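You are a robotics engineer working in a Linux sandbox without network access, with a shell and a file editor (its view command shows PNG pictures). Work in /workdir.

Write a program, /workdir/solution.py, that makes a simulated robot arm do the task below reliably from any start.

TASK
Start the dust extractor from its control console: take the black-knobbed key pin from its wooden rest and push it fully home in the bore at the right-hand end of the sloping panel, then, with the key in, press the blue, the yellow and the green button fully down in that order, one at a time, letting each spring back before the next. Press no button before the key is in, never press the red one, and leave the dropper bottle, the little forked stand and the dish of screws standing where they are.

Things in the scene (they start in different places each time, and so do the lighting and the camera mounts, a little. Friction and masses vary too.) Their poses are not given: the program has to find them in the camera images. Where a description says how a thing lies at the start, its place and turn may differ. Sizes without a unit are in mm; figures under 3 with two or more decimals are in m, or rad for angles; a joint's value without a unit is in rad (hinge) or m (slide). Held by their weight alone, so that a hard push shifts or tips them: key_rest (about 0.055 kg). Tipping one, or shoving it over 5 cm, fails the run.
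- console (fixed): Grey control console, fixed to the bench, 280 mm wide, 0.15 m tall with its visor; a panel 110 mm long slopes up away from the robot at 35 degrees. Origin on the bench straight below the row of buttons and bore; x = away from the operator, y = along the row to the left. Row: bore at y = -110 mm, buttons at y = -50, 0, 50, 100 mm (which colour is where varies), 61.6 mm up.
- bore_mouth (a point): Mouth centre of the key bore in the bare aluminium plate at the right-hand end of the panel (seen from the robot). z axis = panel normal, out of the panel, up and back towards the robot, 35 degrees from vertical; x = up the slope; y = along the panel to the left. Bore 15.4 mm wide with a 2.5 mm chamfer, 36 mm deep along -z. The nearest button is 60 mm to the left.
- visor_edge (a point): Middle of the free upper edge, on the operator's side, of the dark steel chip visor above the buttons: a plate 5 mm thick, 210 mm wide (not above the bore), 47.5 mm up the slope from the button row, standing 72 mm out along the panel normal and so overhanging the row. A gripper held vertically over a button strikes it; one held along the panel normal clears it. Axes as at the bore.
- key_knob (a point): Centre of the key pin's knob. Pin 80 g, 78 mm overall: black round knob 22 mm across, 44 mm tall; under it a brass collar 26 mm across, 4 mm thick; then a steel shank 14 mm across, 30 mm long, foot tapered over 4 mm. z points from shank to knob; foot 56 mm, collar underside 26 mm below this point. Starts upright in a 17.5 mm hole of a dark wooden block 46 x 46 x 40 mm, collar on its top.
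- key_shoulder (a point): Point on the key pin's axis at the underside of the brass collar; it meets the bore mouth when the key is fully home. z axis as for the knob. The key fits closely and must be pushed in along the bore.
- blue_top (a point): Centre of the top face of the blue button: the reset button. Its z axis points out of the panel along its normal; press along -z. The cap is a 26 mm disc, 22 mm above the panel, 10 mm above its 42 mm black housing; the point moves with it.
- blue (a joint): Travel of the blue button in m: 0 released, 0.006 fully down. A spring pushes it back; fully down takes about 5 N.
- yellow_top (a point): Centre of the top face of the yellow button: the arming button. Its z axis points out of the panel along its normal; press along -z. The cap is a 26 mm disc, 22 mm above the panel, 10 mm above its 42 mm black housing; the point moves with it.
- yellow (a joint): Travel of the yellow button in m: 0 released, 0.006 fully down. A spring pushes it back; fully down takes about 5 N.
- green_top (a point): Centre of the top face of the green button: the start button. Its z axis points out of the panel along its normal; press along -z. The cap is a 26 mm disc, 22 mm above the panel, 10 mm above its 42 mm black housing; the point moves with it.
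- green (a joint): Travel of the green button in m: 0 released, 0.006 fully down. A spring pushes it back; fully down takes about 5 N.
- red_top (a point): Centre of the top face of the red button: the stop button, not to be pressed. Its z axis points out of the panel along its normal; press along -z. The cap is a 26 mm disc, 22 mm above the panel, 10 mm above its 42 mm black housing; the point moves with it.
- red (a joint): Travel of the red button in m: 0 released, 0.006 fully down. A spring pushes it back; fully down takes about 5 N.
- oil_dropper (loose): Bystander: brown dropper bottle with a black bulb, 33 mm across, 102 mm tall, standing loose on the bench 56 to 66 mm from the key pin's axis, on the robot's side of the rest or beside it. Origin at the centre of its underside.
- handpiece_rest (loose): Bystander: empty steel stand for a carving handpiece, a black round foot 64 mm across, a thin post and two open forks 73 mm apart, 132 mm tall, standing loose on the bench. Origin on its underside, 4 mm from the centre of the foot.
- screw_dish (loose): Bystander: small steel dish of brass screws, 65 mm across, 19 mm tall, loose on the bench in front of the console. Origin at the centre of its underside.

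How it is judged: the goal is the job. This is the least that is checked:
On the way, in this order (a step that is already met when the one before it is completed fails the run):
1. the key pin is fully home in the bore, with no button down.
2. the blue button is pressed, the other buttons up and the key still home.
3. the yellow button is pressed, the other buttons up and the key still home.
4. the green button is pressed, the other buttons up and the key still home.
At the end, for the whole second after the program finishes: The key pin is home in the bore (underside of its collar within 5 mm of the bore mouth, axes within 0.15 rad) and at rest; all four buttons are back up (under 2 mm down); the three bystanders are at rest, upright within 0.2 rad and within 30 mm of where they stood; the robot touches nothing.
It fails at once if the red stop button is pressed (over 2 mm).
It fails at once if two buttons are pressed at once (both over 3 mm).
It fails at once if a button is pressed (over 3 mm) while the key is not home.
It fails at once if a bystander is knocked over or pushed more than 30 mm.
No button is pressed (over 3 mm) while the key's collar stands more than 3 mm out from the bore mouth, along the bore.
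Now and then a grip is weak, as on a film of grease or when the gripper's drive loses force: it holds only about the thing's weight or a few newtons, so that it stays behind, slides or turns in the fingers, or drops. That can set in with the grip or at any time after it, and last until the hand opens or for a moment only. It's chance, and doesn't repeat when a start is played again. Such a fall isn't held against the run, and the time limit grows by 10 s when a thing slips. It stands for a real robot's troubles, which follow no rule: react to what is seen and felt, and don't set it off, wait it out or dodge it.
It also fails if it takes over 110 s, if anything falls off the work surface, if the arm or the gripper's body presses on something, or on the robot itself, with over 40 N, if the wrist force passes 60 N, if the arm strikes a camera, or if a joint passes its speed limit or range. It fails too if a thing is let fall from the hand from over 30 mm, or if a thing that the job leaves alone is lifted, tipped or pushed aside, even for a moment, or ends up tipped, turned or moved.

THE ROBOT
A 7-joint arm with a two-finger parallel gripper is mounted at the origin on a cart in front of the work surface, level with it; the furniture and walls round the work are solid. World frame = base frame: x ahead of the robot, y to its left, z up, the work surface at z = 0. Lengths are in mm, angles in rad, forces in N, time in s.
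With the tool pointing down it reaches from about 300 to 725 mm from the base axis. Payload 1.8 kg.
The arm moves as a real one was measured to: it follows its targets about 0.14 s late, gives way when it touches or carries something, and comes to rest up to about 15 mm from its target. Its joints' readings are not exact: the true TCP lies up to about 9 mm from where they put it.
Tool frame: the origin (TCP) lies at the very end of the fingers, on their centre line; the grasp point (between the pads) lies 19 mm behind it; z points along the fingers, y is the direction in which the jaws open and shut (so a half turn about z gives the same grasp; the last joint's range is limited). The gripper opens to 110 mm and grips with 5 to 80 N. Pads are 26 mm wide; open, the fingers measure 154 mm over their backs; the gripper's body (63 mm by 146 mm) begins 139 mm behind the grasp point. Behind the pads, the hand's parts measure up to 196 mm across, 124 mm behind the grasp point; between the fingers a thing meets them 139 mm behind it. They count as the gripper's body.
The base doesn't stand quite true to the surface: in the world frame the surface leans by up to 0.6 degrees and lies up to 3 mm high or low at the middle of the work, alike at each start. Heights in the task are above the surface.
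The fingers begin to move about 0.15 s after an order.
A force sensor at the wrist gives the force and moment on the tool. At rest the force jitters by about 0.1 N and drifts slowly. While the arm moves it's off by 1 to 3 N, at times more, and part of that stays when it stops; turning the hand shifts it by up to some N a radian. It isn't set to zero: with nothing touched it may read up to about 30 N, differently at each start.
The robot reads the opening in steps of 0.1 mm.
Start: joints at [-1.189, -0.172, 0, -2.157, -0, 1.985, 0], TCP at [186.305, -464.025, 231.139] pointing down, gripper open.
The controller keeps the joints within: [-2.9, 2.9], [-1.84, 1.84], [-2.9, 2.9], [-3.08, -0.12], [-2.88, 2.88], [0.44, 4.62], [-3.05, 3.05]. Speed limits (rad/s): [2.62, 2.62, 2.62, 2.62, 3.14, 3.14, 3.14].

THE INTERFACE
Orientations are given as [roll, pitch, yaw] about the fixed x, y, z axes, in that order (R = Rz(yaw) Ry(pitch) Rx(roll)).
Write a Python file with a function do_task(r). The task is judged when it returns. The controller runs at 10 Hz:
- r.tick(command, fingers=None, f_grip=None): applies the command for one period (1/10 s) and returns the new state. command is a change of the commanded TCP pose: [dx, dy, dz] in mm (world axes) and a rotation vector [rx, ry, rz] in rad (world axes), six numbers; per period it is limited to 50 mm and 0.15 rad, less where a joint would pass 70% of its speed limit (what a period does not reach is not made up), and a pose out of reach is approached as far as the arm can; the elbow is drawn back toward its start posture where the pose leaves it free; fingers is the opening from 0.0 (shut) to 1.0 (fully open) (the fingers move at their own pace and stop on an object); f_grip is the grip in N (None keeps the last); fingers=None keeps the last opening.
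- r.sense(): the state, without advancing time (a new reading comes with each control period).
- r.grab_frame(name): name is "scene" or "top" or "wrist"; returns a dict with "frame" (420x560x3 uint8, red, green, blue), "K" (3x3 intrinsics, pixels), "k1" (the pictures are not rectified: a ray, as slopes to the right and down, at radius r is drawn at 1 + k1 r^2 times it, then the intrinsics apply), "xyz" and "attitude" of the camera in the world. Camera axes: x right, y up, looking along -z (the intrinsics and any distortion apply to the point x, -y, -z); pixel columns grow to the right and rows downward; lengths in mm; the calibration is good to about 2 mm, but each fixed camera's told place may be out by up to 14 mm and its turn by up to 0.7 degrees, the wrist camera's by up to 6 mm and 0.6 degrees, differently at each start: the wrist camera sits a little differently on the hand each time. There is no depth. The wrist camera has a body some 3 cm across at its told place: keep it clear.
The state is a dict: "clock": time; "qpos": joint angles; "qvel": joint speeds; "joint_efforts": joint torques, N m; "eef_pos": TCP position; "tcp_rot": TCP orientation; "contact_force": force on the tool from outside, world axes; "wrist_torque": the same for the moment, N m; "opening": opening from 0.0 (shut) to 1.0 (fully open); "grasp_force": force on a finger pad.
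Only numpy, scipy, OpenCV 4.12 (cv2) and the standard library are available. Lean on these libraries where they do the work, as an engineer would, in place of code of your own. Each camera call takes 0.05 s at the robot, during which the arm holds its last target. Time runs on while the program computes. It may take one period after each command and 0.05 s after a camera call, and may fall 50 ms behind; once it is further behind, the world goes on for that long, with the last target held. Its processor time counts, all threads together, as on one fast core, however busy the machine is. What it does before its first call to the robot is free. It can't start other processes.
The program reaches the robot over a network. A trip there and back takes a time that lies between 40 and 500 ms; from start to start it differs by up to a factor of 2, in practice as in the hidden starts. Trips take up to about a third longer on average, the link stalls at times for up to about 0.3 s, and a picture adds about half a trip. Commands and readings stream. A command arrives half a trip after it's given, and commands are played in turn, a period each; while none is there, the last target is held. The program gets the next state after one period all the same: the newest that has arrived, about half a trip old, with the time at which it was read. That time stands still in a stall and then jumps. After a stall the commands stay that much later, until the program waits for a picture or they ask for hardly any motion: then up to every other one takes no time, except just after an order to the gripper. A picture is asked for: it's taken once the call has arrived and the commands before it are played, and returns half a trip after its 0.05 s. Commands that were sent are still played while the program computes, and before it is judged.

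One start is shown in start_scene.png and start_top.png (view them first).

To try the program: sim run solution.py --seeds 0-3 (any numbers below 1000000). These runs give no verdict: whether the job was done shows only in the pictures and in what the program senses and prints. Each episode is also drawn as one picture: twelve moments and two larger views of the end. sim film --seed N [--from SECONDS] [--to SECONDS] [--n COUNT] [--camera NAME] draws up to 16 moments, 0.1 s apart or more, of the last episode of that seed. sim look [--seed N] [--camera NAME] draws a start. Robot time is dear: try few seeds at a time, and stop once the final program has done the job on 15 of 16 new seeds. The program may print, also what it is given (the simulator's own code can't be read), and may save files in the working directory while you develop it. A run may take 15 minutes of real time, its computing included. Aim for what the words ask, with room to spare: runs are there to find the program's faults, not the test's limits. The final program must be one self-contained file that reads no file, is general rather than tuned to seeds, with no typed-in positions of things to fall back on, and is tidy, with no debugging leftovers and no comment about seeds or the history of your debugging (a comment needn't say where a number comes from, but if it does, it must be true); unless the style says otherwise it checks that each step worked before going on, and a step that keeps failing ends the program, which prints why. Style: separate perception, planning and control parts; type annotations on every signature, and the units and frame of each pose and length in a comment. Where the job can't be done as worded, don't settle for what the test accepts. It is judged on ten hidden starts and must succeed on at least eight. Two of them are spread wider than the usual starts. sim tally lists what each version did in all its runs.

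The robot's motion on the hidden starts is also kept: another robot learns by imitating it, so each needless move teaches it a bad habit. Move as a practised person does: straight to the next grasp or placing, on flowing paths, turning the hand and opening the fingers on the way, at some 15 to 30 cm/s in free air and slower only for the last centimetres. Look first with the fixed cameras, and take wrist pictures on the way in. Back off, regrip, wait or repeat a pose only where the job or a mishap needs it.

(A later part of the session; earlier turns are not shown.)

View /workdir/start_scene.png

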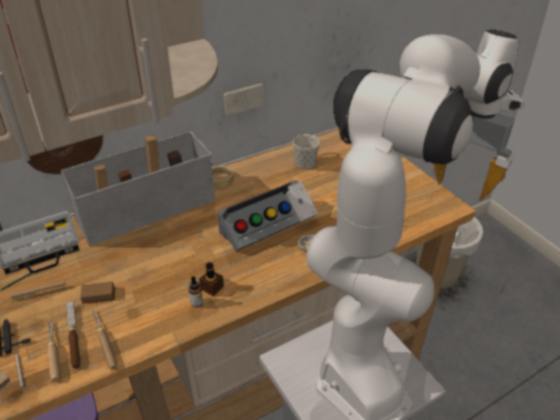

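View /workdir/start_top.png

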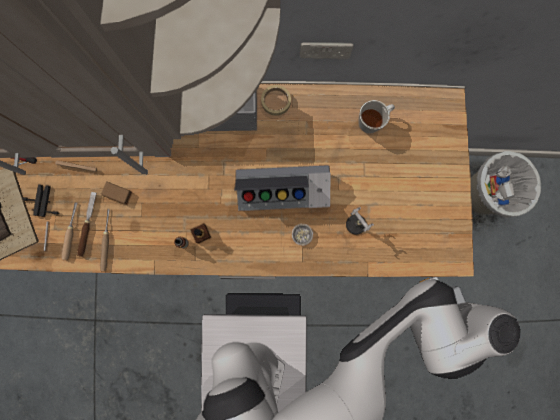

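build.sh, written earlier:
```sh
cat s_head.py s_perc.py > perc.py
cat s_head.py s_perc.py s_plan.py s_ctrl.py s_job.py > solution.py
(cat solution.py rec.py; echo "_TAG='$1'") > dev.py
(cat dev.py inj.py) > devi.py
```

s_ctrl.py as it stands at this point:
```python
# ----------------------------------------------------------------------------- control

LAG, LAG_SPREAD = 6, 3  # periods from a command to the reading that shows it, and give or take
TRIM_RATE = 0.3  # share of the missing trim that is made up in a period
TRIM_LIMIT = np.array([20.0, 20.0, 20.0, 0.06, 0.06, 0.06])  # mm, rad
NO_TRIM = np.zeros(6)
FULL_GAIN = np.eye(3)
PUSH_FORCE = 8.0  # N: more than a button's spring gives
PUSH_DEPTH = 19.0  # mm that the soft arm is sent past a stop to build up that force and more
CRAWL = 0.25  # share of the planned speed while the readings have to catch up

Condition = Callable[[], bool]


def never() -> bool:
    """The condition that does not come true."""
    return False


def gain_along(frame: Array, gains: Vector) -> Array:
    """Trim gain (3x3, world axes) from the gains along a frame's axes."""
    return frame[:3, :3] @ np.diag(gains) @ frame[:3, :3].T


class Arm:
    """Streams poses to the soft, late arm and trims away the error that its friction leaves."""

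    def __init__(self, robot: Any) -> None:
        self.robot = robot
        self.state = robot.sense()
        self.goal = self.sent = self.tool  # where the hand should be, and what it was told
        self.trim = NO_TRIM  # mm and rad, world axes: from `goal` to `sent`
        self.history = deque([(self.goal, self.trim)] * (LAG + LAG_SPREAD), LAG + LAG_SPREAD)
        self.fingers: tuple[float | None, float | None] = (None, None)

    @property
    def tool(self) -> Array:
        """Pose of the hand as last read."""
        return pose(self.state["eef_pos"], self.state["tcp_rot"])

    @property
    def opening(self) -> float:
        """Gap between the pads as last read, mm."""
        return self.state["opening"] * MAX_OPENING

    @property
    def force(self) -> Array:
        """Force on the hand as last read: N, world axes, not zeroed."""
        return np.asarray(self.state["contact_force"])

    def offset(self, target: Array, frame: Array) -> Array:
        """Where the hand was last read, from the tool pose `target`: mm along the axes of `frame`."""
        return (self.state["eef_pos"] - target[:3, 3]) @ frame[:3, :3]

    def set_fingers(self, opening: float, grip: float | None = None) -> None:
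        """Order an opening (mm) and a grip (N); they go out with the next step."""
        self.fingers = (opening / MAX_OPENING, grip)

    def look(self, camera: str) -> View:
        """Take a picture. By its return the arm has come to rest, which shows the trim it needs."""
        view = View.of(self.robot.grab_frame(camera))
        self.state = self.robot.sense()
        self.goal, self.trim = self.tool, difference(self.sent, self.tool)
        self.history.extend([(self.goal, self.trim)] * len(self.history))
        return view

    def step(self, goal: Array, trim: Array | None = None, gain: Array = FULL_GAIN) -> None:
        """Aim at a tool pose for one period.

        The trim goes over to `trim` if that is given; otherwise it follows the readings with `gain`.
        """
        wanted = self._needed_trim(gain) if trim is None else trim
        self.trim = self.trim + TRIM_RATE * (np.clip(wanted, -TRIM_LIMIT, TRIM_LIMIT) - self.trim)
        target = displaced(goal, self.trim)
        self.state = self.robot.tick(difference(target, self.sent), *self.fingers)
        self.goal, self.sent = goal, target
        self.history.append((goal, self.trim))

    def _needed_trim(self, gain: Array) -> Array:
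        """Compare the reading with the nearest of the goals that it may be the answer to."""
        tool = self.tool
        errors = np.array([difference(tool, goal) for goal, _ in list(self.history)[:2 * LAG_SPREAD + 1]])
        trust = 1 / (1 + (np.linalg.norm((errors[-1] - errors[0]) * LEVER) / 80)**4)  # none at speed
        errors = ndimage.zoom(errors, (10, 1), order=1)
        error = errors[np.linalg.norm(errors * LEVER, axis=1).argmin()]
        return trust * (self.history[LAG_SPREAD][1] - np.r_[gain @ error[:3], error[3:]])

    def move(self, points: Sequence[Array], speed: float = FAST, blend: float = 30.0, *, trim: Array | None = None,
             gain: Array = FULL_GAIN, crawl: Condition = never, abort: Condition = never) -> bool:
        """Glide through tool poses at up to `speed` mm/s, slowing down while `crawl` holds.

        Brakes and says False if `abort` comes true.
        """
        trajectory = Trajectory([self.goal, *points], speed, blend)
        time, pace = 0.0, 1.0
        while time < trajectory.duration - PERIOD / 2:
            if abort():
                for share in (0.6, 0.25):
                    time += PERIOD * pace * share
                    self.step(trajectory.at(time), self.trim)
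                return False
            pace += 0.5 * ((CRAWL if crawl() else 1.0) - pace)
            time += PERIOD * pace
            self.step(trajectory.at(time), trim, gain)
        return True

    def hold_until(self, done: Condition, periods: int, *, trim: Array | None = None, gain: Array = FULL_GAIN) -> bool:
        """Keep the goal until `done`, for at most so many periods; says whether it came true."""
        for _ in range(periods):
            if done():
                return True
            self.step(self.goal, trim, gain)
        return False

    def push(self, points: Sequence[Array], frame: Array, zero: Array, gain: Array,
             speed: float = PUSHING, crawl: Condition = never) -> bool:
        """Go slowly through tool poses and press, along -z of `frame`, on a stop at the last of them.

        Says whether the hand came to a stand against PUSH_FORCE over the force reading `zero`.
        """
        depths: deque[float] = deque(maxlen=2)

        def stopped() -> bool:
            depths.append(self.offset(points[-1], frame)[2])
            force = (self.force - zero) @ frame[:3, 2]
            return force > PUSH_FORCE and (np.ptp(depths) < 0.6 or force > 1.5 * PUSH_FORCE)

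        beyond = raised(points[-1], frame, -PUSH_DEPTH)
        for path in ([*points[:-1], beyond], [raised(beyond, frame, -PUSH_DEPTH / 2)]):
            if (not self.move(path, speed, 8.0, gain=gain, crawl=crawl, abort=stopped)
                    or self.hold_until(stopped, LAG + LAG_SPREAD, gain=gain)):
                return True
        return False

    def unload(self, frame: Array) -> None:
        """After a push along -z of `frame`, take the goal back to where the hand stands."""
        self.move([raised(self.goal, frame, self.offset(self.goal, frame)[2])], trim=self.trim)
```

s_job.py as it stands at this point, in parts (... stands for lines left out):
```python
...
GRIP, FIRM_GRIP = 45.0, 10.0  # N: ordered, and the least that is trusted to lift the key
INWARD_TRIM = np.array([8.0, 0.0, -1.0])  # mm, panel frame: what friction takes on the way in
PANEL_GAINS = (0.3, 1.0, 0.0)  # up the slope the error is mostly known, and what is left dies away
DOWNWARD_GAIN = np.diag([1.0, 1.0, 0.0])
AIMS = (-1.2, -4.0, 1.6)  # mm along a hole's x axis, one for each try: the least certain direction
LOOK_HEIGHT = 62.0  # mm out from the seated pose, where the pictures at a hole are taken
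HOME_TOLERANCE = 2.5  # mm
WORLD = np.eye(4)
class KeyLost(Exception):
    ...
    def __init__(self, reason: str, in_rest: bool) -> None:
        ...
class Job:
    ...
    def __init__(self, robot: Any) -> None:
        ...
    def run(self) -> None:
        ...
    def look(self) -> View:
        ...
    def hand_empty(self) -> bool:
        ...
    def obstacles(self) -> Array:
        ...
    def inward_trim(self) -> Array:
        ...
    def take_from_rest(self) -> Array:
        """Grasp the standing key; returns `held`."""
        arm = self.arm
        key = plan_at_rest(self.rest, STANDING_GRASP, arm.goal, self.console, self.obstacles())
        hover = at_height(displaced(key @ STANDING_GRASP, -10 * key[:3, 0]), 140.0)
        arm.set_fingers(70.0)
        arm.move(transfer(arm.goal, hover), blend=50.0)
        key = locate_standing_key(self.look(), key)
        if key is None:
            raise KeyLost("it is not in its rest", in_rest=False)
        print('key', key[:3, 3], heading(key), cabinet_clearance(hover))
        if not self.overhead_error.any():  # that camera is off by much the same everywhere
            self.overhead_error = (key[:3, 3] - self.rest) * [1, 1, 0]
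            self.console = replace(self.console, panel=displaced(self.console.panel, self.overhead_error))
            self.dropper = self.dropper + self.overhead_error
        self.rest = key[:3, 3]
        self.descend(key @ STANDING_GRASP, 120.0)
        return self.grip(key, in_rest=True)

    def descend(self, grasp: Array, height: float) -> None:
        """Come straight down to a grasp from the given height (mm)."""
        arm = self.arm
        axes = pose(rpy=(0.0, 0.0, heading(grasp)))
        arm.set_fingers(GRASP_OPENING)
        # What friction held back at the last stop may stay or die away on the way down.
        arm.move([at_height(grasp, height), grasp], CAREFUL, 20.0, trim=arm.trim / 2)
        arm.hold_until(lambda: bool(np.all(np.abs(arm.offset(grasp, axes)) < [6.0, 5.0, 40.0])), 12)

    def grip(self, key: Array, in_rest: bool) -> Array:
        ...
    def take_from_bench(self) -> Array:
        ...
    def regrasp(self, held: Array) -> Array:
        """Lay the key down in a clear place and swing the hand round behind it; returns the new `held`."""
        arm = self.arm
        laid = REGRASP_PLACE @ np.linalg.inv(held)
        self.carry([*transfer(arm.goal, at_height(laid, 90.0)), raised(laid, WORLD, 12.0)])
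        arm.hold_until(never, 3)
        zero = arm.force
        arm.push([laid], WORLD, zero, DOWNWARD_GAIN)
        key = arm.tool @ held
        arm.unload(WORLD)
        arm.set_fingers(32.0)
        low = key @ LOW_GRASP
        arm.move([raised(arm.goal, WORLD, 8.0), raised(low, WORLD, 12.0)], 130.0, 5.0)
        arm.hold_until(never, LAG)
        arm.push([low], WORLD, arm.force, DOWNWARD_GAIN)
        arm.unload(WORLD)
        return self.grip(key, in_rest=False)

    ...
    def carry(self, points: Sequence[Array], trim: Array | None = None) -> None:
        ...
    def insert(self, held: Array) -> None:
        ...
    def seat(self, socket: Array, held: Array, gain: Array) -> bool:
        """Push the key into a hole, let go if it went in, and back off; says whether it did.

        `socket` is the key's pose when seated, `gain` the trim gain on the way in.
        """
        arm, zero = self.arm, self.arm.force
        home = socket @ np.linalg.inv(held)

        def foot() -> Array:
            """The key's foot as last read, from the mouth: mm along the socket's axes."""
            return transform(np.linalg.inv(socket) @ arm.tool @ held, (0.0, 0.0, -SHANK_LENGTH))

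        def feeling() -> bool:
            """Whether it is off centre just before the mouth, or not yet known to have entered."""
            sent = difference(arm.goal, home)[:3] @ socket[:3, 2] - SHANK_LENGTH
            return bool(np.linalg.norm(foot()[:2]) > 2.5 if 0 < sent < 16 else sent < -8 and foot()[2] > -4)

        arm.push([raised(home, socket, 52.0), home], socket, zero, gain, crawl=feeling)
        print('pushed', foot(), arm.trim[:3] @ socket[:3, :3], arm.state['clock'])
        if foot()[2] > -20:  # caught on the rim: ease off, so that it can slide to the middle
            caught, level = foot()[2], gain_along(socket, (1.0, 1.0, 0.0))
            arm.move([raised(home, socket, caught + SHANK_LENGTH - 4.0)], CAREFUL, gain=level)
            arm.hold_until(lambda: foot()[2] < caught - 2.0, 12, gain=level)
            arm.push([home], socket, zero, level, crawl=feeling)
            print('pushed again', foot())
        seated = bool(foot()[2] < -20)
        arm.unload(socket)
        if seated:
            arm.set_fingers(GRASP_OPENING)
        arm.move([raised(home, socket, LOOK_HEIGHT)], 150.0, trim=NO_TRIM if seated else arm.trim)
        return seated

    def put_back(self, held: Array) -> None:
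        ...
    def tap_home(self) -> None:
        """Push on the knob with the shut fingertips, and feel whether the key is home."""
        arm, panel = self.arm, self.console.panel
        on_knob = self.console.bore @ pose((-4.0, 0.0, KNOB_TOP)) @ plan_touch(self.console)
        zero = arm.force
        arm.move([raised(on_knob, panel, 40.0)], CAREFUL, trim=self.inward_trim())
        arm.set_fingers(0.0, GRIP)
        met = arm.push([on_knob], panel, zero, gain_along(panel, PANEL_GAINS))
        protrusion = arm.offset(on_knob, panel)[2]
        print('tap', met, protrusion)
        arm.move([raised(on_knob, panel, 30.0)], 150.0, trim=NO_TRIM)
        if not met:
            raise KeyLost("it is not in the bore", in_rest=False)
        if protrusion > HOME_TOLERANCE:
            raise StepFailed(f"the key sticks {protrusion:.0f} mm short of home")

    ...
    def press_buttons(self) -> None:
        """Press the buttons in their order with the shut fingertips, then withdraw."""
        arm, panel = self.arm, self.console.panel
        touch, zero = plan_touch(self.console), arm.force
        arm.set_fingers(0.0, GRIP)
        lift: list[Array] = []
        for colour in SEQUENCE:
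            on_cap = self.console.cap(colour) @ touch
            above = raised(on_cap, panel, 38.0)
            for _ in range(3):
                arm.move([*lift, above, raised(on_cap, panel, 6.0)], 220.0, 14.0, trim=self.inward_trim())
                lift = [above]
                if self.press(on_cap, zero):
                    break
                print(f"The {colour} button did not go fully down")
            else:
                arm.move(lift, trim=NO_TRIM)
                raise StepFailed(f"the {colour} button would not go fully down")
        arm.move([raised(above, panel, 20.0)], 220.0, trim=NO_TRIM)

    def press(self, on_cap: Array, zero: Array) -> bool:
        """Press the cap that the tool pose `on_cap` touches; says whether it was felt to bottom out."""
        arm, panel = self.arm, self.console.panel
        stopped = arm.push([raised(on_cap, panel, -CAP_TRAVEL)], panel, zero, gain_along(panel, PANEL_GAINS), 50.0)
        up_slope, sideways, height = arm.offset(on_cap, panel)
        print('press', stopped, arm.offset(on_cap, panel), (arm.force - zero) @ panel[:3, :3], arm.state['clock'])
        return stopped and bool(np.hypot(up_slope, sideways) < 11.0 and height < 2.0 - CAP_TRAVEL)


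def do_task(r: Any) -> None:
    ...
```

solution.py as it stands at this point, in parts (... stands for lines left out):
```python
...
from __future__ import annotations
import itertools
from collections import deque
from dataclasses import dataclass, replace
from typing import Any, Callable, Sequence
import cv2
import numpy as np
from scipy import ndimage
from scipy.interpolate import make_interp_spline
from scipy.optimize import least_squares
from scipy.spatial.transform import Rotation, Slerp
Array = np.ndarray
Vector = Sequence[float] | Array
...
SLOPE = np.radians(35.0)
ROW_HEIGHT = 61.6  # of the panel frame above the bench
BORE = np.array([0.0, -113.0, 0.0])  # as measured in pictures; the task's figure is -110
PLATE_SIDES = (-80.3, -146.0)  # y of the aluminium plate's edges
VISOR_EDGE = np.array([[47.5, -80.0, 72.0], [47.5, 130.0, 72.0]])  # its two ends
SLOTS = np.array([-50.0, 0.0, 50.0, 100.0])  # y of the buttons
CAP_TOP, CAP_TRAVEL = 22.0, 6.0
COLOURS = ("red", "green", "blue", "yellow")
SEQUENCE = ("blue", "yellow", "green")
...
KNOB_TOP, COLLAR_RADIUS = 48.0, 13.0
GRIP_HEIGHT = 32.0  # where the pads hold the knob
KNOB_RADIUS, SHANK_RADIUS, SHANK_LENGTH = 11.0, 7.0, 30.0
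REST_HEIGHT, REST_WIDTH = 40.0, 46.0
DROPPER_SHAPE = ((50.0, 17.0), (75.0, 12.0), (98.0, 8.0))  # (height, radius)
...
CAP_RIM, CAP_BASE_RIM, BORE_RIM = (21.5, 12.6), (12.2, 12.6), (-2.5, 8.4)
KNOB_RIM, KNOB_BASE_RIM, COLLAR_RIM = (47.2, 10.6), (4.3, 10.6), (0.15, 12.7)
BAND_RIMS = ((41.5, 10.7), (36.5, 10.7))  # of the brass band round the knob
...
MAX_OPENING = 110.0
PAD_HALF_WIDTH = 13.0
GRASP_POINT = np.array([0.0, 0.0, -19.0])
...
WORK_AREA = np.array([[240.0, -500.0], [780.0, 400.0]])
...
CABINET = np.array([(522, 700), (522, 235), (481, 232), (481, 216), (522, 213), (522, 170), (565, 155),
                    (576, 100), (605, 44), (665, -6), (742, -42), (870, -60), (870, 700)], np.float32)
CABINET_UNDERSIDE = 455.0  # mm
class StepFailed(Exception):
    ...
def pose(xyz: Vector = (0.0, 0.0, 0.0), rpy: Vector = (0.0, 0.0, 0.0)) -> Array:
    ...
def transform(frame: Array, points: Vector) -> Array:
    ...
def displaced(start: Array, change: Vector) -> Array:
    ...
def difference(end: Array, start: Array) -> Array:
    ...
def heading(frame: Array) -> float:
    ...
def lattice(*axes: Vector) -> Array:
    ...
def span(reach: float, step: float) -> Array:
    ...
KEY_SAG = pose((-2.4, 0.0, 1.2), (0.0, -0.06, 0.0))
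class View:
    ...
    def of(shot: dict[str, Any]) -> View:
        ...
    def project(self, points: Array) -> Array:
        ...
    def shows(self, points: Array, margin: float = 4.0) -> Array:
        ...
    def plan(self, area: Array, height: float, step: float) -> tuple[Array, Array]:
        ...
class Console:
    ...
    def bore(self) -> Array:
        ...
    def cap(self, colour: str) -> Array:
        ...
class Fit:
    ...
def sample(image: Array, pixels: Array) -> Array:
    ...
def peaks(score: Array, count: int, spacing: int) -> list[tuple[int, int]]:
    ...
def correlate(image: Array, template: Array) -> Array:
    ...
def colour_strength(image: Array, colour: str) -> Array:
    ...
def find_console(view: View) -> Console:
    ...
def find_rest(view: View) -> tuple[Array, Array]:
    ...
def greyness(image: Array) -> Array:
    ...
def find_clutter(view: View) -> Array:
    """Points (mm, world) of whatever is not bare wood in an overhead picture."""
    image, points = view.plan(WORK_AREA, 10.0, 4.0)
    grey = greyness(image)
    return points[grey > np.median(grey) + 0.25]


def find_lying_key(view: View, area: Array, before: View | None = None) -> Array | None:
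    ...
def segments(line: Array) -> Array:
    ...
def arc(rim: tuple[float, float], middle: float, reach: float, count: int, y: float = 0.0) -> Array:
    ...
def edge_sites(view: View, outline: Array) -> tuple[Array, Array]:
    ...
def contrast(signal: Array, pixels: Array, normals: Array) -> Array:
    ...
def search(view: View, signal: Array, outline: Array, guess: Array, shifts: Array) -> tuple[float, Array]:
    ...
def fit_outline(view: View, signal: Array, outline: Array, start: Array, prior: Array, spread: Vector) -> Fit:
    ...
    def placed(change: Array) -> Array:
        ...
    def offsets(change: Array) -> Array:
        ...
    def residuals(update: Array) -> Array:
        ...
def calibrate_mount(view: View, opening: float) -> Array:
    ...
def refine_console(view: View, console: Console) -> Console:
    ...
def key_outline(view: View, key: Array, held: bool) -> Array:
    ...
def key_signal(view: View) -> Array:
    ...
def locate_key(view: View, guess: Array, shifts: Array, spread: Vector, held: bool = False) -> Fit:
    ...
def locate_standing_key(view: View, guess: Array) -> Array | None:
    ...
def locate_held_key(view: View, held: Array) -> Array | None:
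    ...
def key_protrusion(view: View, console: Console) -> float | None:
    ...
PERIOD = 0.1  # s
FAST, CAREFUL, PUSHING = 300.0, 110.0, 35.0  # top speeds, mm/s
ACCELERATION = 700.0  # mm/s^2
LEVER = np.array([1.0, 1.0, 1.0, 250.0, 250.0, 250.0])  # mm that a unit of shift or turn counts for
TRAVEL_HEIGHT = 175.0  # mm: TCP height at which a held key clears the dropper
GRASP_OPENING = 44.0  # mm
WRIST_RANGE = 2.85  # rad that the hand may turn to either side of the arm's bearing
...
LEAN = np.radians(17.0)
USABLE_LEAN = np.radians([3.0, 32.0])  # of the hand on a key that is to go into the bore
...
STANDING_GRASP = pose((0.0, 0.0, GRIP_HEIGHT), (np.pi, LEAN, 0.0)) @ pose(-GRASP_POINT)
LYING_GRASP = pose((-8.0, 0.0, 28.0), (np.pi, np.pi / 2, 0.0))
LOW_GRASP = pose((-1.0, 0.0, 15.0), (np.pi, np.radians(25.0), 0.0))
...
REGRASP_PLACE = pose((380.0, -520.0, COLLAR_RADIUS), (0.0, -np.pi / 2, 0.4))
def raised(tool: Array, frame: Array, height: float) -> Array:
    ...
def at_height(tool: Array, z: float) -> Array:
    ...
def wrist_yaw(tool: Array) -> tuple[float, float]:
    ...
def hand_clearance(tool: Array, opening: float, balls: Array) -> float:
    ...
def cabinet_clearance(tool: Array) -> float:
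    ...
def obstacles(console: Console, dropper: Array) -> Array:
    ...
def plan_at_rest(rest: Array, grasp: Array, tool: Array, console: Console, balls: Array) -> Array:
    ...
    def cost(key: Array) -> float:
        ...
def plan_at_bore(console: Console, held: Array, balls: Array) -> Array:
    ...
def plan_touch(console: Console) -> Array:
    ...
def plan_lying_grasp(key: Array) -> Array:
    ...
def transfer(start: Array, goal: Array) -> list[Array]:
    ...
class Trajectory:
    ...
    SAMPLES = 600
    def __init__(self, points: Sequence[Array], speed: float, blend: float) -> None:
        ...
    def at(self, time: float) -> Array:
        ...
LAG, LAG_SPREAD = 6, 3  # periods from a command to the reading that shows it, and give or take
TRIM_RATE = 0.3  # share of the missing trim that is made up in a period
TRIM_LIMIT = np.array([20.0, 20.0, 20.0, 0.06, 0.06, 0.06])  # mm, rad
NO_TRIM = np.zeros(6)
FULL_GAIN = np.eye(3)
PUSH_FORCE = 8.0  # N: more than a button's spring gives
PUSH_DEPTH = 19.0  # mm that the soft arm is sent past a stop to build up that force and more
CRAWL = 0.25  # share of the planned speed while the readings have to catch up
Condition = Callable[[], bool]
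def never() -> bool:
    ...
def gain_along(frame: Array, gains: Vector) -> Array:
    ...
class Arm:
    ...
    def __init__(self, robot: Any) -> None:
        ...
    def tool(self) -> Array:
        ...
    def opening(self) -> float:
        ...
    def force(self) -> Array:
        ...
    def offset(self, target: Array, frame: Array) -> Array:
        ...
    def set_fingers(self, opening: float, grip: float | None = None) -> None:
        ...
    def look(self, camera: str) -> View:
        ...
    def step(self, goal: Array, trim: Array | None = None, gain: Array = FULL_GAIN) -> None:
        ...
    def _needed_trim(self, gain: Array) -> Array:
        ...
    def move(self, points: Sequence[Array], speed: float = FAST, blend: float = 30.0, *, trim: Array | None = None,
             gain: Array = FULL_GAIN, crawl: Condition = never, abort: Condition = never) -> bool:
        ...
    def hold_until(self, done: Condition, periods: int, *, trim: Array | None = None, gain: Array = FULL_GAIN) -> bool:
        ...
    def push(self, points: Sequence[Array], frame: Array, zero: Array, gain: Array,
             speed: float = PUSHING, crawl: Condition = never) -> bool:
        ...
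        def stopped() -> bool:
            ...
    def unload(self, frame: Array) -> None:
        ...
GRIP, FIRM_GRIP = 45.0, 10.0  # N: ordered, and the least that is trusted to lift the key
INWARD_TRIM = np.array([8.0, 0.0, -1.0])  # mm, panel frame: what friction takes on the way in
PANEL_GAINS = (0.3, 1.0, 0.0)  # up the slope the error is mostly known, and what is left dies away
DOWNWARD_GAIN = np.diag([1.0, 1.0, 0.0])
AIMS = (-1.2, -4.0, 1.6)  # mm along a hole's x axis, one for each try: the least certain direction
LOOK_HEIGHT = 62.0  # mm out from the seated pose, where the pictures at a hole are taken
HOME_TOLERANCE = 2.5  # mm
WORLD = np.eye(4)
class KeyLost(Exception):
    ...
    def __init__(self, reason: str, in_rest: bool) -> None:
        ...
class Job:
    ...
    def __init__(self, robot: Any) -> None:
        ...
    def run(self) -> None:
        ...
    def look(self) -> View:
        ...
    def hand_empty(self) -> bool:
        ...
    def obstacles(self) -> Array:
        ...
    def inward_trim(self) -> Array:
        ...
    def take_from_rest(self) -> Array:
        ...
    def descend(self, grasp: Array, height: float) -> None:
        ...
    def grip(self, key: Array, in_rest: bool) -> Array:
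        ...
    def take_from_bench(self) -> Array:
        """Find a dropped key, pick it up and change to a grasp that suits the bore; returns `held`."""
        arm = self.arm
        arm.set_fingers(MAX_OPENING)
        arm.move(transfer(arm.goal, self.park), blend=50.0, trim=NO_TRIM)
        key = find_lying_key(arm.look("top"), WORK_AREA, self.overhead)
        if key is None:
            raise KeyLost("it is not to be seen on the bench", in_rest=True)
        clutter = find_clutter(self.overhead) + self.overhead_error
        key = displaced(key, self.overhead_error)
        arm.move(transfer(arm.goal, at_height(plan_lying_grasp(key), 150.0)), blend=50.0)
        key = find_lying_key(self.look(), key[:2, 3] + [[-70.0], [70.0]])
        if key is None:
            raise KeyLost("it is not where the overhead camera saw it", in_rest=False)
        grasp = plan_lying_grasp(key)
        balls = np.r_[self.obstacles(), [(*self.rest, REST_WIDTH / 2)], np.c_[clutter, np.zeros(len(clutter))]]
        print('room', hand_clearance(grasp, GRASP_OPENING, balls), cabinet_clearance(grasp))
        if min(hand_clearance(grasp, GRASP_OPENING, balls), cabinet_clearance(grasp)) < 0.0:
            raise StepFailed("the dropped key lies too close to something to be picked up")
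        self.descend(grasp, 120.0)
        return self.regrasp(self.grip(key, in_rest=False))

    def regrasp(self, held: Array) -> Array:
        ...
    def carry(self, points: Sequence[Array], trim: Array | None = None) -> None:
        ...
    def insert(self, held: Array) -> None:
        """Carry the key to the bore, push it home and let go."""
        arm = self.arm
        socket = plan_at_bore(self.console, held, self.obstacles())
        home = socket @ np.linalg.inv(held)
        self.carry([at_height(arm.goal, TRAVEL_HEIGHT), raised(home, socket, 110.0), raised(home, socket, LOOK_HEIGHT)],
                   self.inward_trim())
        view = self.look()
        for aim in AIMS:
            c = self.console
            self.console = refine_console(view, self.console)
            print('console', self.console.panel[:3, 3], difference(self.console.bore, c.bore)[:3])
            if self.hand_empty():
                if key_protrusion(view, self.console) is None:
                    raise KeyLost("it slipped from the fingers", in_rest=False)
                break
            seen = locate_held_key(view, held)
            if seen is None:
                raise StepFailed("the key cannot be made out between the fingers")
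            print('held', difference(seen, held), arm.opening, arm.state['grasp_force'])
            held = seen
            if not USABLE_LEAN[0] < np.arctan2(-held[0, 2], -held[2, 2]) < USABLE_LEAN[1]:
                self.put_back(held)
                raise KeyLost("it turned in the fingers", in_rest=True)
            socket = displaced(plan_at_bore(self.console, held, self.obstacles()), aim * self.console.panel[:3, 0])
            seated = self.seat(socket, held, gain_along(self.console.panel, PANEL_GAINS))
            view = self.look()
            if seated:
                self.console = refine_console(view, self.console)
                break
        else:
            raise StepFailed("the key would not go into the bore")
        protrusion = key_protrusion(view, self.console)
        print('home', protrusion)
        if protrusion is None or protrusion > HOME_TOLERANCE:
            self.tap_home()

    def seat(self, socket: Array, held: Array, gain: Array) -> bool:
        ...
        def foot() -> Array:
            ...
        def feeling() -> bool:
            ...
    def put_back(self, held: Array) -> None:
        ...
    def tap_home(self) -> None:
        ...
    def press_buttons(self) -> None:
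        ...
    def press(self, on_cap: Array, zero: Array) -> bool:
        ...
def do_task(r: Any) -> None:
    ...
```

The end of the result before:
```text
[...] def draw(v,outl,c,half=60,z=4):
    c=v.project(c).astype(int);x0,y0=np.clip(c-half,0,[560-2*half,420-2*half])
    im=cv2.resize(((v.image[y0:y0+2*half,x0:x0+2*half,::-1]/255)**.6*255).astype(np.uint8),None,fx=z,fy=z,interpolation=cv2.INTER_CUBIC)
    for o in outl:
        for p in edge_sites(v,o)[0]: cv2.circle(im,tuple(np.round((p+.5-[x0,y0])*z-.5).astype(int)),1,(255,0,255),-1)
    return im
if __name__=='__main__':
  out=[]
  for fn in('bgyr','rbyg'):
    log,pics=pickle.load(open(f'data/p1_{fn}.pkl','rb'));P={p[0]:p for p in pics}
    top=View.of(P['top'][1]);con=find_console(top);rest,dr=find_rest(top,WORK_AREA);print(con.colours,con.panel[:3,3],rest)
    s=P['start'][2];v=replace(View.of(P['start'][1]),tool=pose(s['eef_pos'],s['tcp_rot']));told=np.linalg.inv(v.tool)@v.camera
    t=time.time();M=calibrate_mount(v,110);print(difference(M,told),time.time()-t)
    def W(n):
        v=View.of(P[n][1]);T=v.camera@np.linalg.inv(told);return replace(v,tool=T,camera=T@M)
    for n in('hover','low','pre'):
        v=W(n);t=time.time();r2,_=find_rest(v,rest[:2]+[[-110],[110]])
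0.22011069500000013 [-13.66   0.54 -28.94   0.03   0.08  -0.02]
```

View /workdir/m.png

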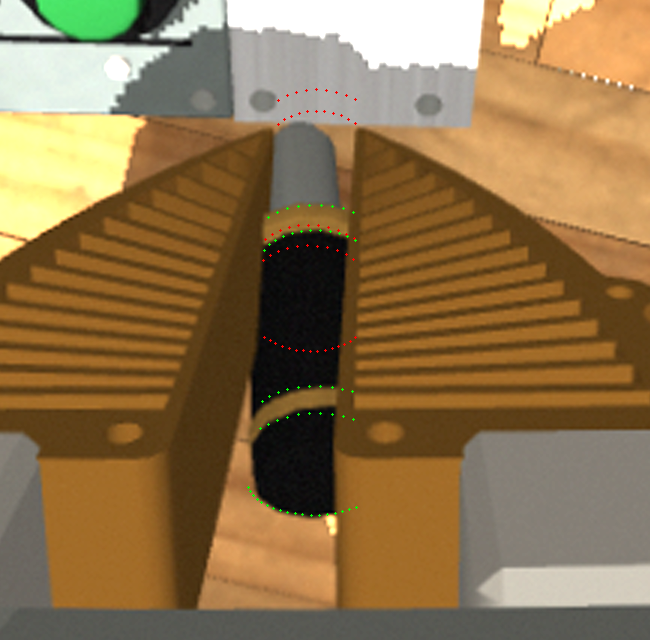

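```bash
cd /workdir && python3 - <<'E'
import re
s=open('s_ctrl.py').read()
s=s.replace('''        self.fingers: tuple[float | None, float | None] = (None, None)
''','''        self.fingers: tuple[float | None, float | None] = (None, None)
        self.zero = np.asarray(self.state["contact_force"])  # N, world axes: the reading with nothing touched
''')
s=s.replace('''        """Force on the hand as last read: N, world axes, not zeroed."""
        return np.asarray(self.state["contact_force"])
''','''        """Force on the hand as last read: N, world axes."""
        return self.state["contact_force"] - self.zero

    def tare(self) -> None:
        """Zero the force; the hand must be at rest and touch nothing."""
        self.zero = self.zero + self.force
''')
s=s.replace('''        self.state = self.robot.sense()
        self.goal, self.trim = self.tool, difference''','''        self.state = self.robot.sense()
        self.tare()
        self.goal, self.trim = self.tool, difference''')
s=s.replace('''frame: Array, zero: Array, gain: Array,
             speed: float = PUSHING, crawl''','''frame: Array, gain: Array,
             speed: float = PUSHING, crawl''')
s=s.replace("against PUSH_FORCE over the force reading `zero`.","against PUSH_FORCE.")
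s=s.replace("(self.force - zero) @ frame","self.force @ frame")
open('s_ctrl.py','w').write(s)
s=open('s_job.py').read()
s=s.replace('''        arm.hold_until(never, 3)
        zero = arm.force
        arm.push([laid], WORLD, zero, DOWNWARD_GAIN)''','''        arm.settle()
        arm.push([laid], WORLD, DOWNWARD_GAIN)''')
s=s.replace('''        arm.hold_until(never, LAG)
        arm.push([low], WORLD, arm.force, DOWNWARD_GAIN)''','''        arm.settle()
        arm.push([low], WORLD, DOWNWARD_GAIN)''')
s=s.replace("arm, zero = self.arm, self.arm.force","arm = self.arm")
s=s.replace("socket, zero, ","socket, ").replace("panel, zero, ","panel, ").replace("        zero = arm.force\n","")
s=s.replace("touch, zero = plan_touch(self.console), arm.force","touch = plan_touch(self.console)")
s=s.replace("self.press(on_cap, zero)","self.press(on_cap)").replace("on_cap: Array, zero: Array","on_cap: Array").replace("(arm.force - zero)","arm.force")
s=s.replace("seated = bool(foot()[2] < -20)","seated = bool(foot()[2] < -20) and not self.hand_empty()")
open('s_job.py','w').write(s)
s=open('s_ctrl.py').read()
s=s.replace('''    def push(self''','''    def settle(self) -> None:
        """Let the readings catch up with the hand in free air, and zero the force."""
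        self.hold_until(never, LAG)
        self.tare()

    def push(self''')
open('s_ctrl.py','w').write(s)
E
grep -n zero s_job.py; sh build.sh f; sim run dev.py --seeds 36-39 | grep -v drawn; echo drop 14 > mode.txt;  sim run devi.py --seeds 40 | grep -v drawn
```

```text
31:        self.overhead_error = np.zeros(3)  # mm to add to what the overhead camera says
128:        balls = np.r_[self.obstacles(), [(*self.rest, REST_WIDTH / 2)], np.c_[clutter, np.zeros(len(clutter))]]
seed 36: ran (27.6 s, 0.47 s of it while the program computed)
  peaks (forces smoothed over 0.04 s; joint_speed as a share of its limit): {'wrist_N': 20.6, 'joint_speed': 0.42}
  printed:
    key [424.69 251.13  34.78] -2.3167695158217434 76.14316242867966
    gripped [ 2.05 -1.19  0.67] 7.1333
    console [ 532.63 -107.26   63.12] [-3.69 -4.87  1.45]
    held [ 0.02 -0.58 -3.58 -0.01 -0.01  0.  ] 19.053393665158374 44.96651957393624
    pushed [  0.15   0.14 -29.95] [ 7.75 -7.68 -0.07] 15.65
    home 0.1108527100038259
    press True [ 0.09 -0.2  -7.82] [-2.48  2.41 18.51] 19.7667
    press True [ 0.38 -1.69 -8.95] [-0.85  1.44 19.49] 22.5583
    press True [-0.19 -0.73 -8.63] [-1.62  0.24 19.76] 24.9583
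    data/f_d047.pkl
seed 37: ran (24.79 s, 0.52 s of it while the program computed)
  peaks (forces smoothed over 0.04 s; joint_speed as a share of its limit): {'wrist_N': 19.43, 'joint_speed': 0.38}
  printed:
    key [ 451.49 -326.79   39.14] 0.04999477320519135 275.52281027401193
    gripped [-1.54 -1.7   0.24] 6.3167
    console [583.09 -36.33  62.76] [ 0.73 -1.05  1.43]
    held [-0.75 -0.01 -1.27 -0.01  0.01  0.  ] 19.053393665158374 44.984434865182266
    pushed [ -0.07  -0.08 -29.44] [ 9.36 -2.2  -0.03] 12.35
    home 0.0007927475622295788
    press True [ 2.3   0.   -7.53] [-0.78  2.03 16.49] 16.8083
    press True [-1.1  -0.45 -7.38] [-0.94  0.51 16.28] 19.1583
    press True [ 0.34 -1.77 -7.51] [-0.17  1.15 13.17] 21.9917
    data/f_62b4.pkl
seed 38: ran (27.03 s, 0.5 s of it while the program computed)
  peaks (forces smoothed over 0.04 s; joint_speed as a share of its limit): {'wrist_N': 18.07, 'joint_speed': 0.49}
  printed:
    key [415.11 249.53  35.85] -2.299115588493729 63.21664927726668
    gripped [ 1.92 -0.49  0.73] 7.125
    console [ 572.06 -150.5    63.16] [-1.33 -2.91  1.72]
    held [-1.12 -0.48 -3.02 -0.01 -0.01  0.  ] 19.053393665158374 44.99126770778673
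    pushed [  0.39  -0.27 -29.48] [ 7.7  -6.95  3.32] 15.2917
    home 0.281575537061201
    press True [ 2.79  1.11 -7.3 ] [-1.1   3.08 13.46] 19.3167
    press True [ 2.52  1.21 -8.24] [-2.27  3.3  15.6 ] 21.925
    press True [ 1.78  0.64 -8.61] [-2.16  2.52 16.46] 24.2917
    data/f_51fd.pkl
seed 39: ran (26.22 s, 0.52 s of it while the program computed)
  peaks (forces smoothed over 0.04 s; joint_speed as a share of its limit): {'wrist_N': 18.13, 'joint_speed': 0.37}
  printed:
    key [ 420.74 -376.8    39.87] -0.19000620453122768 369.08601792279416
    gripped [-0.85 -1.27 -0.05] 6.4583
    console [ 613.74 -118.04   63.53] [ 1.45 -2.7   1.92]
    held [-0.44  0.06 -1.44 -0.    0.    0.  ] 19.053393665158374 44.98566765454598
    pushed [  0.66  -0.28 -28.83] [ 9.93 -2.37  0.56] 13.1833
    home -0.07795158467331476
    press True [ 1.15  2.2  -7.72] [-1.94  1.69 16.76] 18.0917
    press True [-0.7   6.95 -7.61] [-1.02  2.16 12.47] 20.6167
    press True [-1.12  0.17 -8.17] [-2.51  0.12 18.07] 23.275
    data/f_1956.pkl
4 run
seed 40: ran (49.18 s, 1.08 s of it while the program computed)
  peaks (forces smoothed over 0.04 s; joint_speed as a share of its limit): {'wrist_N': 19.85, 'joint_speed': 0.6}
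  printed:
    key [ 388.02 -342.51   40.25] -0.26999863751351705 374.3909056083101
    gripped [-0.2   0.83  1.12] 5.175
    console [ 578.27 -117.33   62.57] [2.11 2.25 1.16]
    Fetching the key again: it slipped from the fingers
    lying 1.4517858 [ 294. -188.   13.] [-0.87  0.5   0.  ]
    lying 0.8852834 [ 304.02 -170.51   13.  ] [-0.87  0.5   0.  ]
    room 0.0 333.24132929088745
    gripped [ 23.34  -3.05 -18.06] 15.8667
    gripped [ 0.86 -8.91  0.9 ] 28.8583
    console [ 578.28 -117.27   61.57] [-0.15  0.09 -1.08]
    held [-3.17 -0.34  3.9  -0.    0.02  0.  ] 18.82244343891403 44.969587591913296
    pushed [  1.03  -0.29 -28.19] [ 8.21 -4.06 -2.81] 36.6417
    home -0.9152890370013438
    press True [ 0.01 -3.06 -9.2 ] [-2.34 -1.91 18.36] 41.475
    press True [-0.69 -0.12 -8.88] [-0.78 -2.04 15.26] 44.0333
    press True [-0.58  2.12 -8.86] [-1.91  0.82 18.42] 46.4333
    data/f_9ae4.pkl
1 run
```

```bash
cd /workdir && python3 - <<'E'
import re
s=open('s_perc.py').read()
s=s.replace('''    """Points (mm, world) of whatever is not bare wood in an overhead picture."""
    image, points = view.plan(WORK_AREA, 10.0, 4.0)
    grey = greyness(image)
    return points[grey > np.median(grey) + 0.25]
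''','''    """Grey things on the bench in an overhead picture, as small balls: rows of (x, y, z, radius) in mm."""
    step = 4.0
    image, points = view.plan(WORK_AREA, 10.0, step)
    grey = greyness(image)
    patches, _ = ndimage.label(grey > np.median(grey) + 0.25)
    things = points[~np.isin(patches, [0, *patches[0]])]  # a patch on the near border is the floor
    return np.c_[things, np.full(len(things), step / 2)]
''')
s=re.sub(r"\n *print\('lying'.*","",s)
open('s_perc.py','w').write(s)
s=open('s_job.py').read()
s=s.replace("find_clutter(self.overhead) + self.overhead_error","find_clutter(self.overhead) + [*self.overhead_error, 0.0]")
s=s.replace("np.c_[clutter, np.zeros(len(clutter))]]","clutter]")
open('s_job_dbg.py','w').write(s)
s=re.sub(r"\n *print\('.*","",s).replace("            c = self.console\n","")
open('s_job.py','w').write(s)
E
sh build.sh g; sim run --help | head -30; cat > t_cl.py <<'E'
from solution import *
import pickle
ims=[]
for f in('f_9ae4','i3_00d9','i1_8862','i3_f1f6'):
    log,pics=pickle.load(open(f'data/{f}.pkl','rb'));v=View.of(pics[0][1]);im=pics[0][1]['frame'][...,::-1].copy()
    for p in v.project(find_clutter(v)[:,:3]): im[int(p[1]),int(p[0])]=(255,0,255)
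    ims.append(im)
cv2.imwrite('m.png',np.vstack([np.hstack(ims[:2]),np.hstack(ims[2:])]))
E
python3 t_cl.py; cat s_job.py; python3 -m pyflakes solution.py; awk 'length>120{print FILENAME": "FNR": "length}' solution.py; wc -l solution.py
```

View /workdir/m.png

```text
usage: sim run [-h] [--seeds SEEDS] [--film] program

positional arguments:
  program

options:
  -h, --help     show this help message and exit
  --seeds SEEDS
  --film
# ----------------------------------------------------------------------------- the job

GRIP, FIRM_GRIP = 45.0, 10.0  # N: ordered, and the least that is trusted to lift the key
INWARD_TRIM = np.array([8.0, 0.0, -1.0])  # mm, panel frame: what friction takes on the way in
PANEL_GAINS = (0.3, 1.0, 0.0)  # up the slope the error is mostly known, and what is left dies away
DOWNWARD_GAIN = np.diag([1.0, 1.0, 0.0])
AIMS = (-1.2, -4.0, 1.6)  # mm along a hole's x axis, one for each try: the least certain direction
LOOK_HEIGHT = 62.0  # mm out from the seated pose, where the pictures at a hole are taken
HOME_TOLERANCE = 2.5  # mm
WORLD = np.eye(4)


class KeyLost(Exception):
    """The key has to be fetched again; the message says why."""

    def __init__(self, reason: str, in_rest: bool) -> None:
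        super().__init__(reason)
        self.in_rest = in_rest  # whether the rest is the place to look first


class Job:
    """The steps of the task, each with its check. `held` is the key's pose in the tool frame."""

    def __init__(self, robot: Any) -> None:
        """Survey the bench from above and calibrate the wrist camera on the fingers."""
        self.arm = Arm(robot)
        self.park = self.arm.tool  # a pose out of the overhead camera's way
        self.overhead = self.arm.look("top")
        self.console = find_console(self.overhead)
        self.rest, self.dropper = find_rest(self.overhead)  # mm
        self.overhead_error = np.zeros(3)  # mm to add to what the overhead camera says
        view = replace(self.arm.look("wrist"), tool=self.arm.tool)
        self.told_mount = np.linalg.inv(view.tool) @ view.camera  # camera poses, tool frame
        self.mount = calibrate_mount(view, self.arm.opening)

    def run(self) -> None:
        """Do the whole job."""
        fetch = self.take_from_rest
        for _ in range(4):
            try:
                self.insert(fetch())
                break
            except KeyLost as mishap:
                print(f"Fetching the key again: {mishap}")
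                fetch = self.take_from_rest if mishap.in_rest else self.take_from_bench
        else:
            raise StepFailed("the key kept getting away")
        self.press_buttons()

    def look(self) -> View:
        """Wrist picture with the calibrated camera pose."""
        view = self.arm.look("wrist")
        tool = view.camera @ np.linalg.inv(self.told_mount)
        return replace(view, tool=tool, camera=tool @ self.mount)

    def hand_empty(self) -> bool:
        """Whether the fingers have shut on nothing."""
        return self.arm.opening < 12.0

    def obstacles(self) -> Array:
        """What the hand has to keep off: rows of (x, y, z, radius) in mm."""
        return obstacles(self.console, self.dropper)

    def inward_trim(self) -> Array:
        """Trim (mm and rad, world axes) for moving towards the panel."""
        return np.r_[self.console.panel[:3, :3] @ INWARD_TRIM, 0.0, 0.0, 0.0]

    # Taking the key

    def take_from_rest(self) -> Array:
        """Grasp the standing key; returns `held`."""
        arm = self.arm
        key = plan_at_rest(self.rest, STANDING_GRASP, arm.goal, self.console, self.obstacles())
        hover = at_height(displaced(key @ STANDING_GRASP, -10 * key[:3, 0]), 140.0)
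        arm.set_fingers(70.0)
        arm.move(transfer(arm.goal, hover), blend=50.0)
        key = locate_standing_key(self.look(), key)
        if key is None:
            raise KeyLost("it is not in its rest", in_rest=False)
        if not self.overhead_error.any():  # that camera is off by much the same everywhere
            self.overhead_error = (key[:3, 3] - self.rest) * [1, 1, 0]
            self.console = replace(self.console, panel=displaced(self.console.panel, self.overhead_error))
            self.dropper = self.dropper + self.overhead_error
        self.rest = key[:3, 3]
        self.descend(key @ STANDING_GRASP, 120.0)
        return self.grip(key, in_rest=True)

    def descend(self, grasp: Array, height: float) -> None:
        """Come straight down to a grasp from the given height (mm)."""
        arm = self.arm
        axes = pose(rpy=(0.0, 0.0, heading(grasp)))
        arm.set_fingers(GRASP_OPENING)
        # What friction held back at the last stop may stay or die away on the way down.
        arm.move([at_height(grasp, height), grasp], CAREFUL, 20.0, trim=arm.trim / 2)
        arm.hold_until(lambda: bool(np.all(np.abs(arm.offset(grasp, axes)) < [6.0, 5.0, 40.0])), 12)

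    def grip(self, key: Array, in_rest: bool) -> Array:
        """Shut the fingers on the key at this pose, again if they hold too weakly; returns `held`."""
        arm = self.arm
        for _ in range(2):
            arm.set_fingers(0.0, GRIP)
            if arm.hold_until(lambda: arm.state["grasp_force"] > FIRM_GRIP and 12 < arm.opening < 27, 16, trim=arm.trim):
                held = np.linalg.inv(arm.tool) @ key
                held[1, 3] = 0.0  # the jaws centre it
                return held
            arm.set_fingers(GRASP_OPENING)
            arm.hold_until(lambda: arm.opening > 30.0, 12, trim=arm.trim)
        arm.move([at_height(arm.goal, TRAVEL_HEIGHT)])
        raise KeyLost("the fingers got no firm hold", in_rest)

    def take_from_bench(self) -> Array:
        """Find a dropped key, pick it up and change to a grasp that suits the bore; returns `held`."""
        arm = self.arm
        arm.set_fingers(MAX_OPENING)
        arm.move(transfer(arm.goal, self.park), blend=50.0, trim=NO_TRIM)
        key = find_lying_key(arm.look("top"), WORK_AREA, self.overhead)
        if key is None:
            raise KeyLost("it is not to be seen on the bench", in_rest=True)
        clutter = find_clutter(self.overhead) + [*self.overhead_error, 0.0]
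        key = displaced(key, self.overhead_error)
        arm.move(transfer(arm.goal, at_height(plan_lying_grasp(key), 150.0)), blend=50.0)
        key = find_lying_key(self.look(), key[:2, 3] + [[-70.0], [70.0]])
        if key is None:
            raise KeyLost("it is not where the overhead camera saw it", in_rest=False)
        grasp = plan_lying_grasp(key)
        balls = np.r_[self.obstacles(), [(*self.rest, REST_WIDTH / 2)], clutter]
        if min(hand_clearance(grasp, GRASP_OPENING, balls), cabinet_clearance(grasp)) < 0.0:
            raise StepFailed("the dropped key lies too close to something to be picked up")
        self.descend(grasp, 120.0)
        return self.regrasp(self.grip(key, in_rest=False))

    def regrasp(self, held: Array) -> Array:
        """Lay the key down in a clear place and swing the hand round behind it; returns the new `held`."""
        arm = self.arm
        laid = REGRASP_PLACE @ np.linalg.inv(held)
        self.carry([*transfer(arm.goal, at_height(laid, 90.0)), raised(laid, WORLD, 12.0)])
        arm.settle()
        arm.push([laid], WORLD, DOWNWARD_GAIN)
        key = arm.tool @ held
        arm.unload(WORLD)
        arm.set_fingers(32.0)
        low = key @ LOW_GRASP
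        arm.move([raised(arm.goal, WORLD, 8.0), raised(low, WORLD, 12.0)], 130.0, 5.0)
        arm.settle()
        arm.push([low], WORLD, DOWNWARD_GAIN)
        arm.unload(WORLD)
        return self.grip(key, in_rest=False)

    # Inserting it

    def carry(self, points: Sequence[Array], trim: Array | None = None) -> None:
        """Move the key through tool poses, stopping if it leaves the fingers."""
        if not self.arm.move(points, blend=45.0, trim=trim, abort=self.hand_empty):
            over_rest = np.linalg.norm(self.arm.tool[:2, 3] - self.rest[:2]) < 60.0
            raise KeyLost("it slipped from the fingers", in_rest=bool(over_rest))

    def insert(self, held: Array) -> None:
        """Carry the key to the bore, push it home and let go."""
        arm = self.arm
        socket = plan_at_bore(self.console, held, self.obstacles())
        home = socket @ np.linalg.inv(held)
        self.carry([at_height(arm.goal, TRAVEL_HEIGHT), raised(home, socket, 110.0), raised(home, socket, LOOK_HEIGHT)],
                   self.inward_trim())
        view = self.look()
        for aim in AIMS:
            self.console = refine_console(view, self.console)
            if self.hand_empty():
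                if key_protrusion(view, self.console) is None:
                    raise KeyLost("it slipped from the fingers", in_rest=False)
                break
            seen = locate_held_key(view, held)
            if seen is None:
                raise StepFailed("the key cannot be made out between the fingers")
            held = seen
            if not USABLE_LEAN[0] < np.arctan2(-held[0, 2], -held[2, 2]) < USABLE_LEAN[1]:
                self.put_back(held)
                raise KeyLost("it turned in the fingers", in_rest=True)
            socket = displaced(plan_at_bore(self.console, held, self.obstacles()), aim * self.console.panel[:3, 0])
            seated = self.seat(socket, held, gain_along(self.console.panel, PANEL_GAINS))
            view = self.look()
            if seated:
                self.console = refine_console(view, self.console)
                break
        else:
            raise StepFailed("the key would not go into the bore")
        protrusion = key_protrusion(view, self.console)
        if protrusion is None or protrusion > HOME_TOLERANCE:
            self.tap_home()

    def seat(self, socket: Array, held: Array, gain: Array) -> bool:
        """Push the key into a hole, let go if it went in, and back off; says whether it did.

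        `socket` is the key's pose when seated, `gain` the trim gain on the way in.
        """
        arm = self.arm
        home = socket @ np.linalg.inv(held)

        def foot() -> Array:
            """The key's foot as last read, from the mouth: mm along the socket's axes."""
            return transform(np.linalg.inv(socket) @ arm.tool @ held, (0.0, 0.0, -SHANK_LENGTH))

        def feeling() -> bool:
            """Whether it is off centre just before the mouth, or not yet known to have entered."""
            sent = difference(arm.goal, home)[:3] @ socket[:3, 2] - SHANK_LENGTH
            return bool(np.linalg.norm(foot()[:2]) > 2.5 if 0 < sent < 16 else sent < -8 and foot()[2] > -4)

        arm.push([raised(home, socket, 52.0), home], socket, gain, crawl=feeling)
        if foot()[2] > -20:  # caught on the rim: ease off, so that it can slide to the middle
            caught, level = foot()[2], gain_along(socket, (1.0, 1.0, 0.0))
            arm.move([raised(home, socket, caught + SHANK_LENGTH - 4.0)], CAREFUL, gain=level)
            arm.hold_until(lambda: foot()[2] < caught - 2.0, 12, gain=level)
            arm.push([home], socket, level, crawl=feeling)
        seated = bool(foot()[2] < -20) and not self.hand_empty()
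        arm.unload(socket)
        if seated:
            arm.set_fingers(GRASP_OPENING)
        arm.move([raised(home, socket, LOOK_HEIGHT)], 150.0, trim=NO_TRIM if seated else arm.trim)
        return seated

    def put_back(self, held: Array) -> None:
        """Stand the key in its rest again and let go."""
        arm = self.arm
        socket = plan_at_rest(self.rest, np.linalg.inv(held), arm.goal, self.console, self.obstacles())
        self.carry(transfer(arm.goal, raised(socket @ np.linalg.inv(held), socket, 85.0)))
        for aim in AIMS:
            seen = locate_held_key(self.look(), held)
            if self.hand_empty():
                return
            held = held if seen is None else seen
            if self.seat(socket @ pose((aim, 0.0, 0.0)), held, DOWNWARD_GAIN):
                return
        raise StepFailed("the key turned in the fingers and would not go back into its rest")

    def tap_home(self) -> None:
        """Push on the knob with the shut fingertips, and feel whether the key is home."""
        arm, panel = self.arm, self.console.panel
        on_knob = self.console.bore @ pose((-4.0, 0.0, KNOB_TOP)) @ plan_touch(self.console)
        arm.move([raised(on_knob, panel, 40.0)], CAREFUL, trim=self.inward_trim())
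        arm.set_fingers(0.0, GRIP)
        met = arm.push([on_knob], panel, gain_along(panel, PANEL_GAINS))
        protrusion = arm.offset(on_knob, panel)[2]
        arm.move([raised(on_knob, panel, 30.0)], 150.0, trim=NO_TRIM)
        if not met:
            raise KeyLost("it is not in the bore", in_rest=False)
        if protrusion > HOME_TOLERANCE:
            raise StepFailed(f"the key sticks {protrusion:.0f} mm short of home")

    # Pressing the buttons

    def press_buttons(self) -> None:
        """Press the buttons in their order with the shut fingertips, then withdraw."""
        arm, panel = self.arm, self.console.panel
        touch = plan_touch(self.console)
        arm.set_fingers(0.0, GRIP)
        lift: list[Array] = []
        for colour in SEQUENCE:
            on_cap = self.console.cap(colour) @ touch
            above = raised(on_cap, panel, 38.0)
            for _ in range(3):
                arm.move([*lift, above, raised(on_cap, panel, 6.0)], 220.0, 14.0, trim=self.inward_trim())
                lift = [above]
                if self.press(on_cap):
                    break
                print(f"The {colour} button did not go fully down")
            else:
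                arm.move(lift, trim=NO_TRIM)
                raise StepFailed(f"the {colour} button would not go fully down")
        arm.move([raised(above, panel, 20.0)], 220.0, trim=NO_TRIM)

    def press(self, on_cap: Array) -> bool:
        """Press the cap that the tool pose `on_cap` touches; says whether it was felt to bottom out."""
        arm, panel = self.arm, self.console.panel
        stopped = arm.push([raised(on_cap, panel, -CAP_TRAVEL)], panel, gain_along(panel, PANEL_GAINS), 50.0)
        up_slope, sideways, height = arm.offset(on_cap, panel)
        return stopped and bool(np.hypot(up_slope, sideways) < 11.0 and height < 2.0 - CAP_TRAVEL)


def do_task(r: Any) -> None:
    """Run the job on the robot `r`, or say why it had to be given up."""
    try:
        Job(r).run()
    except StepFailed as failure:
        print(f"Stopped: {failure}")
solution.py: 457: 121
solution.py: 857: 121
1038 solution.py
```

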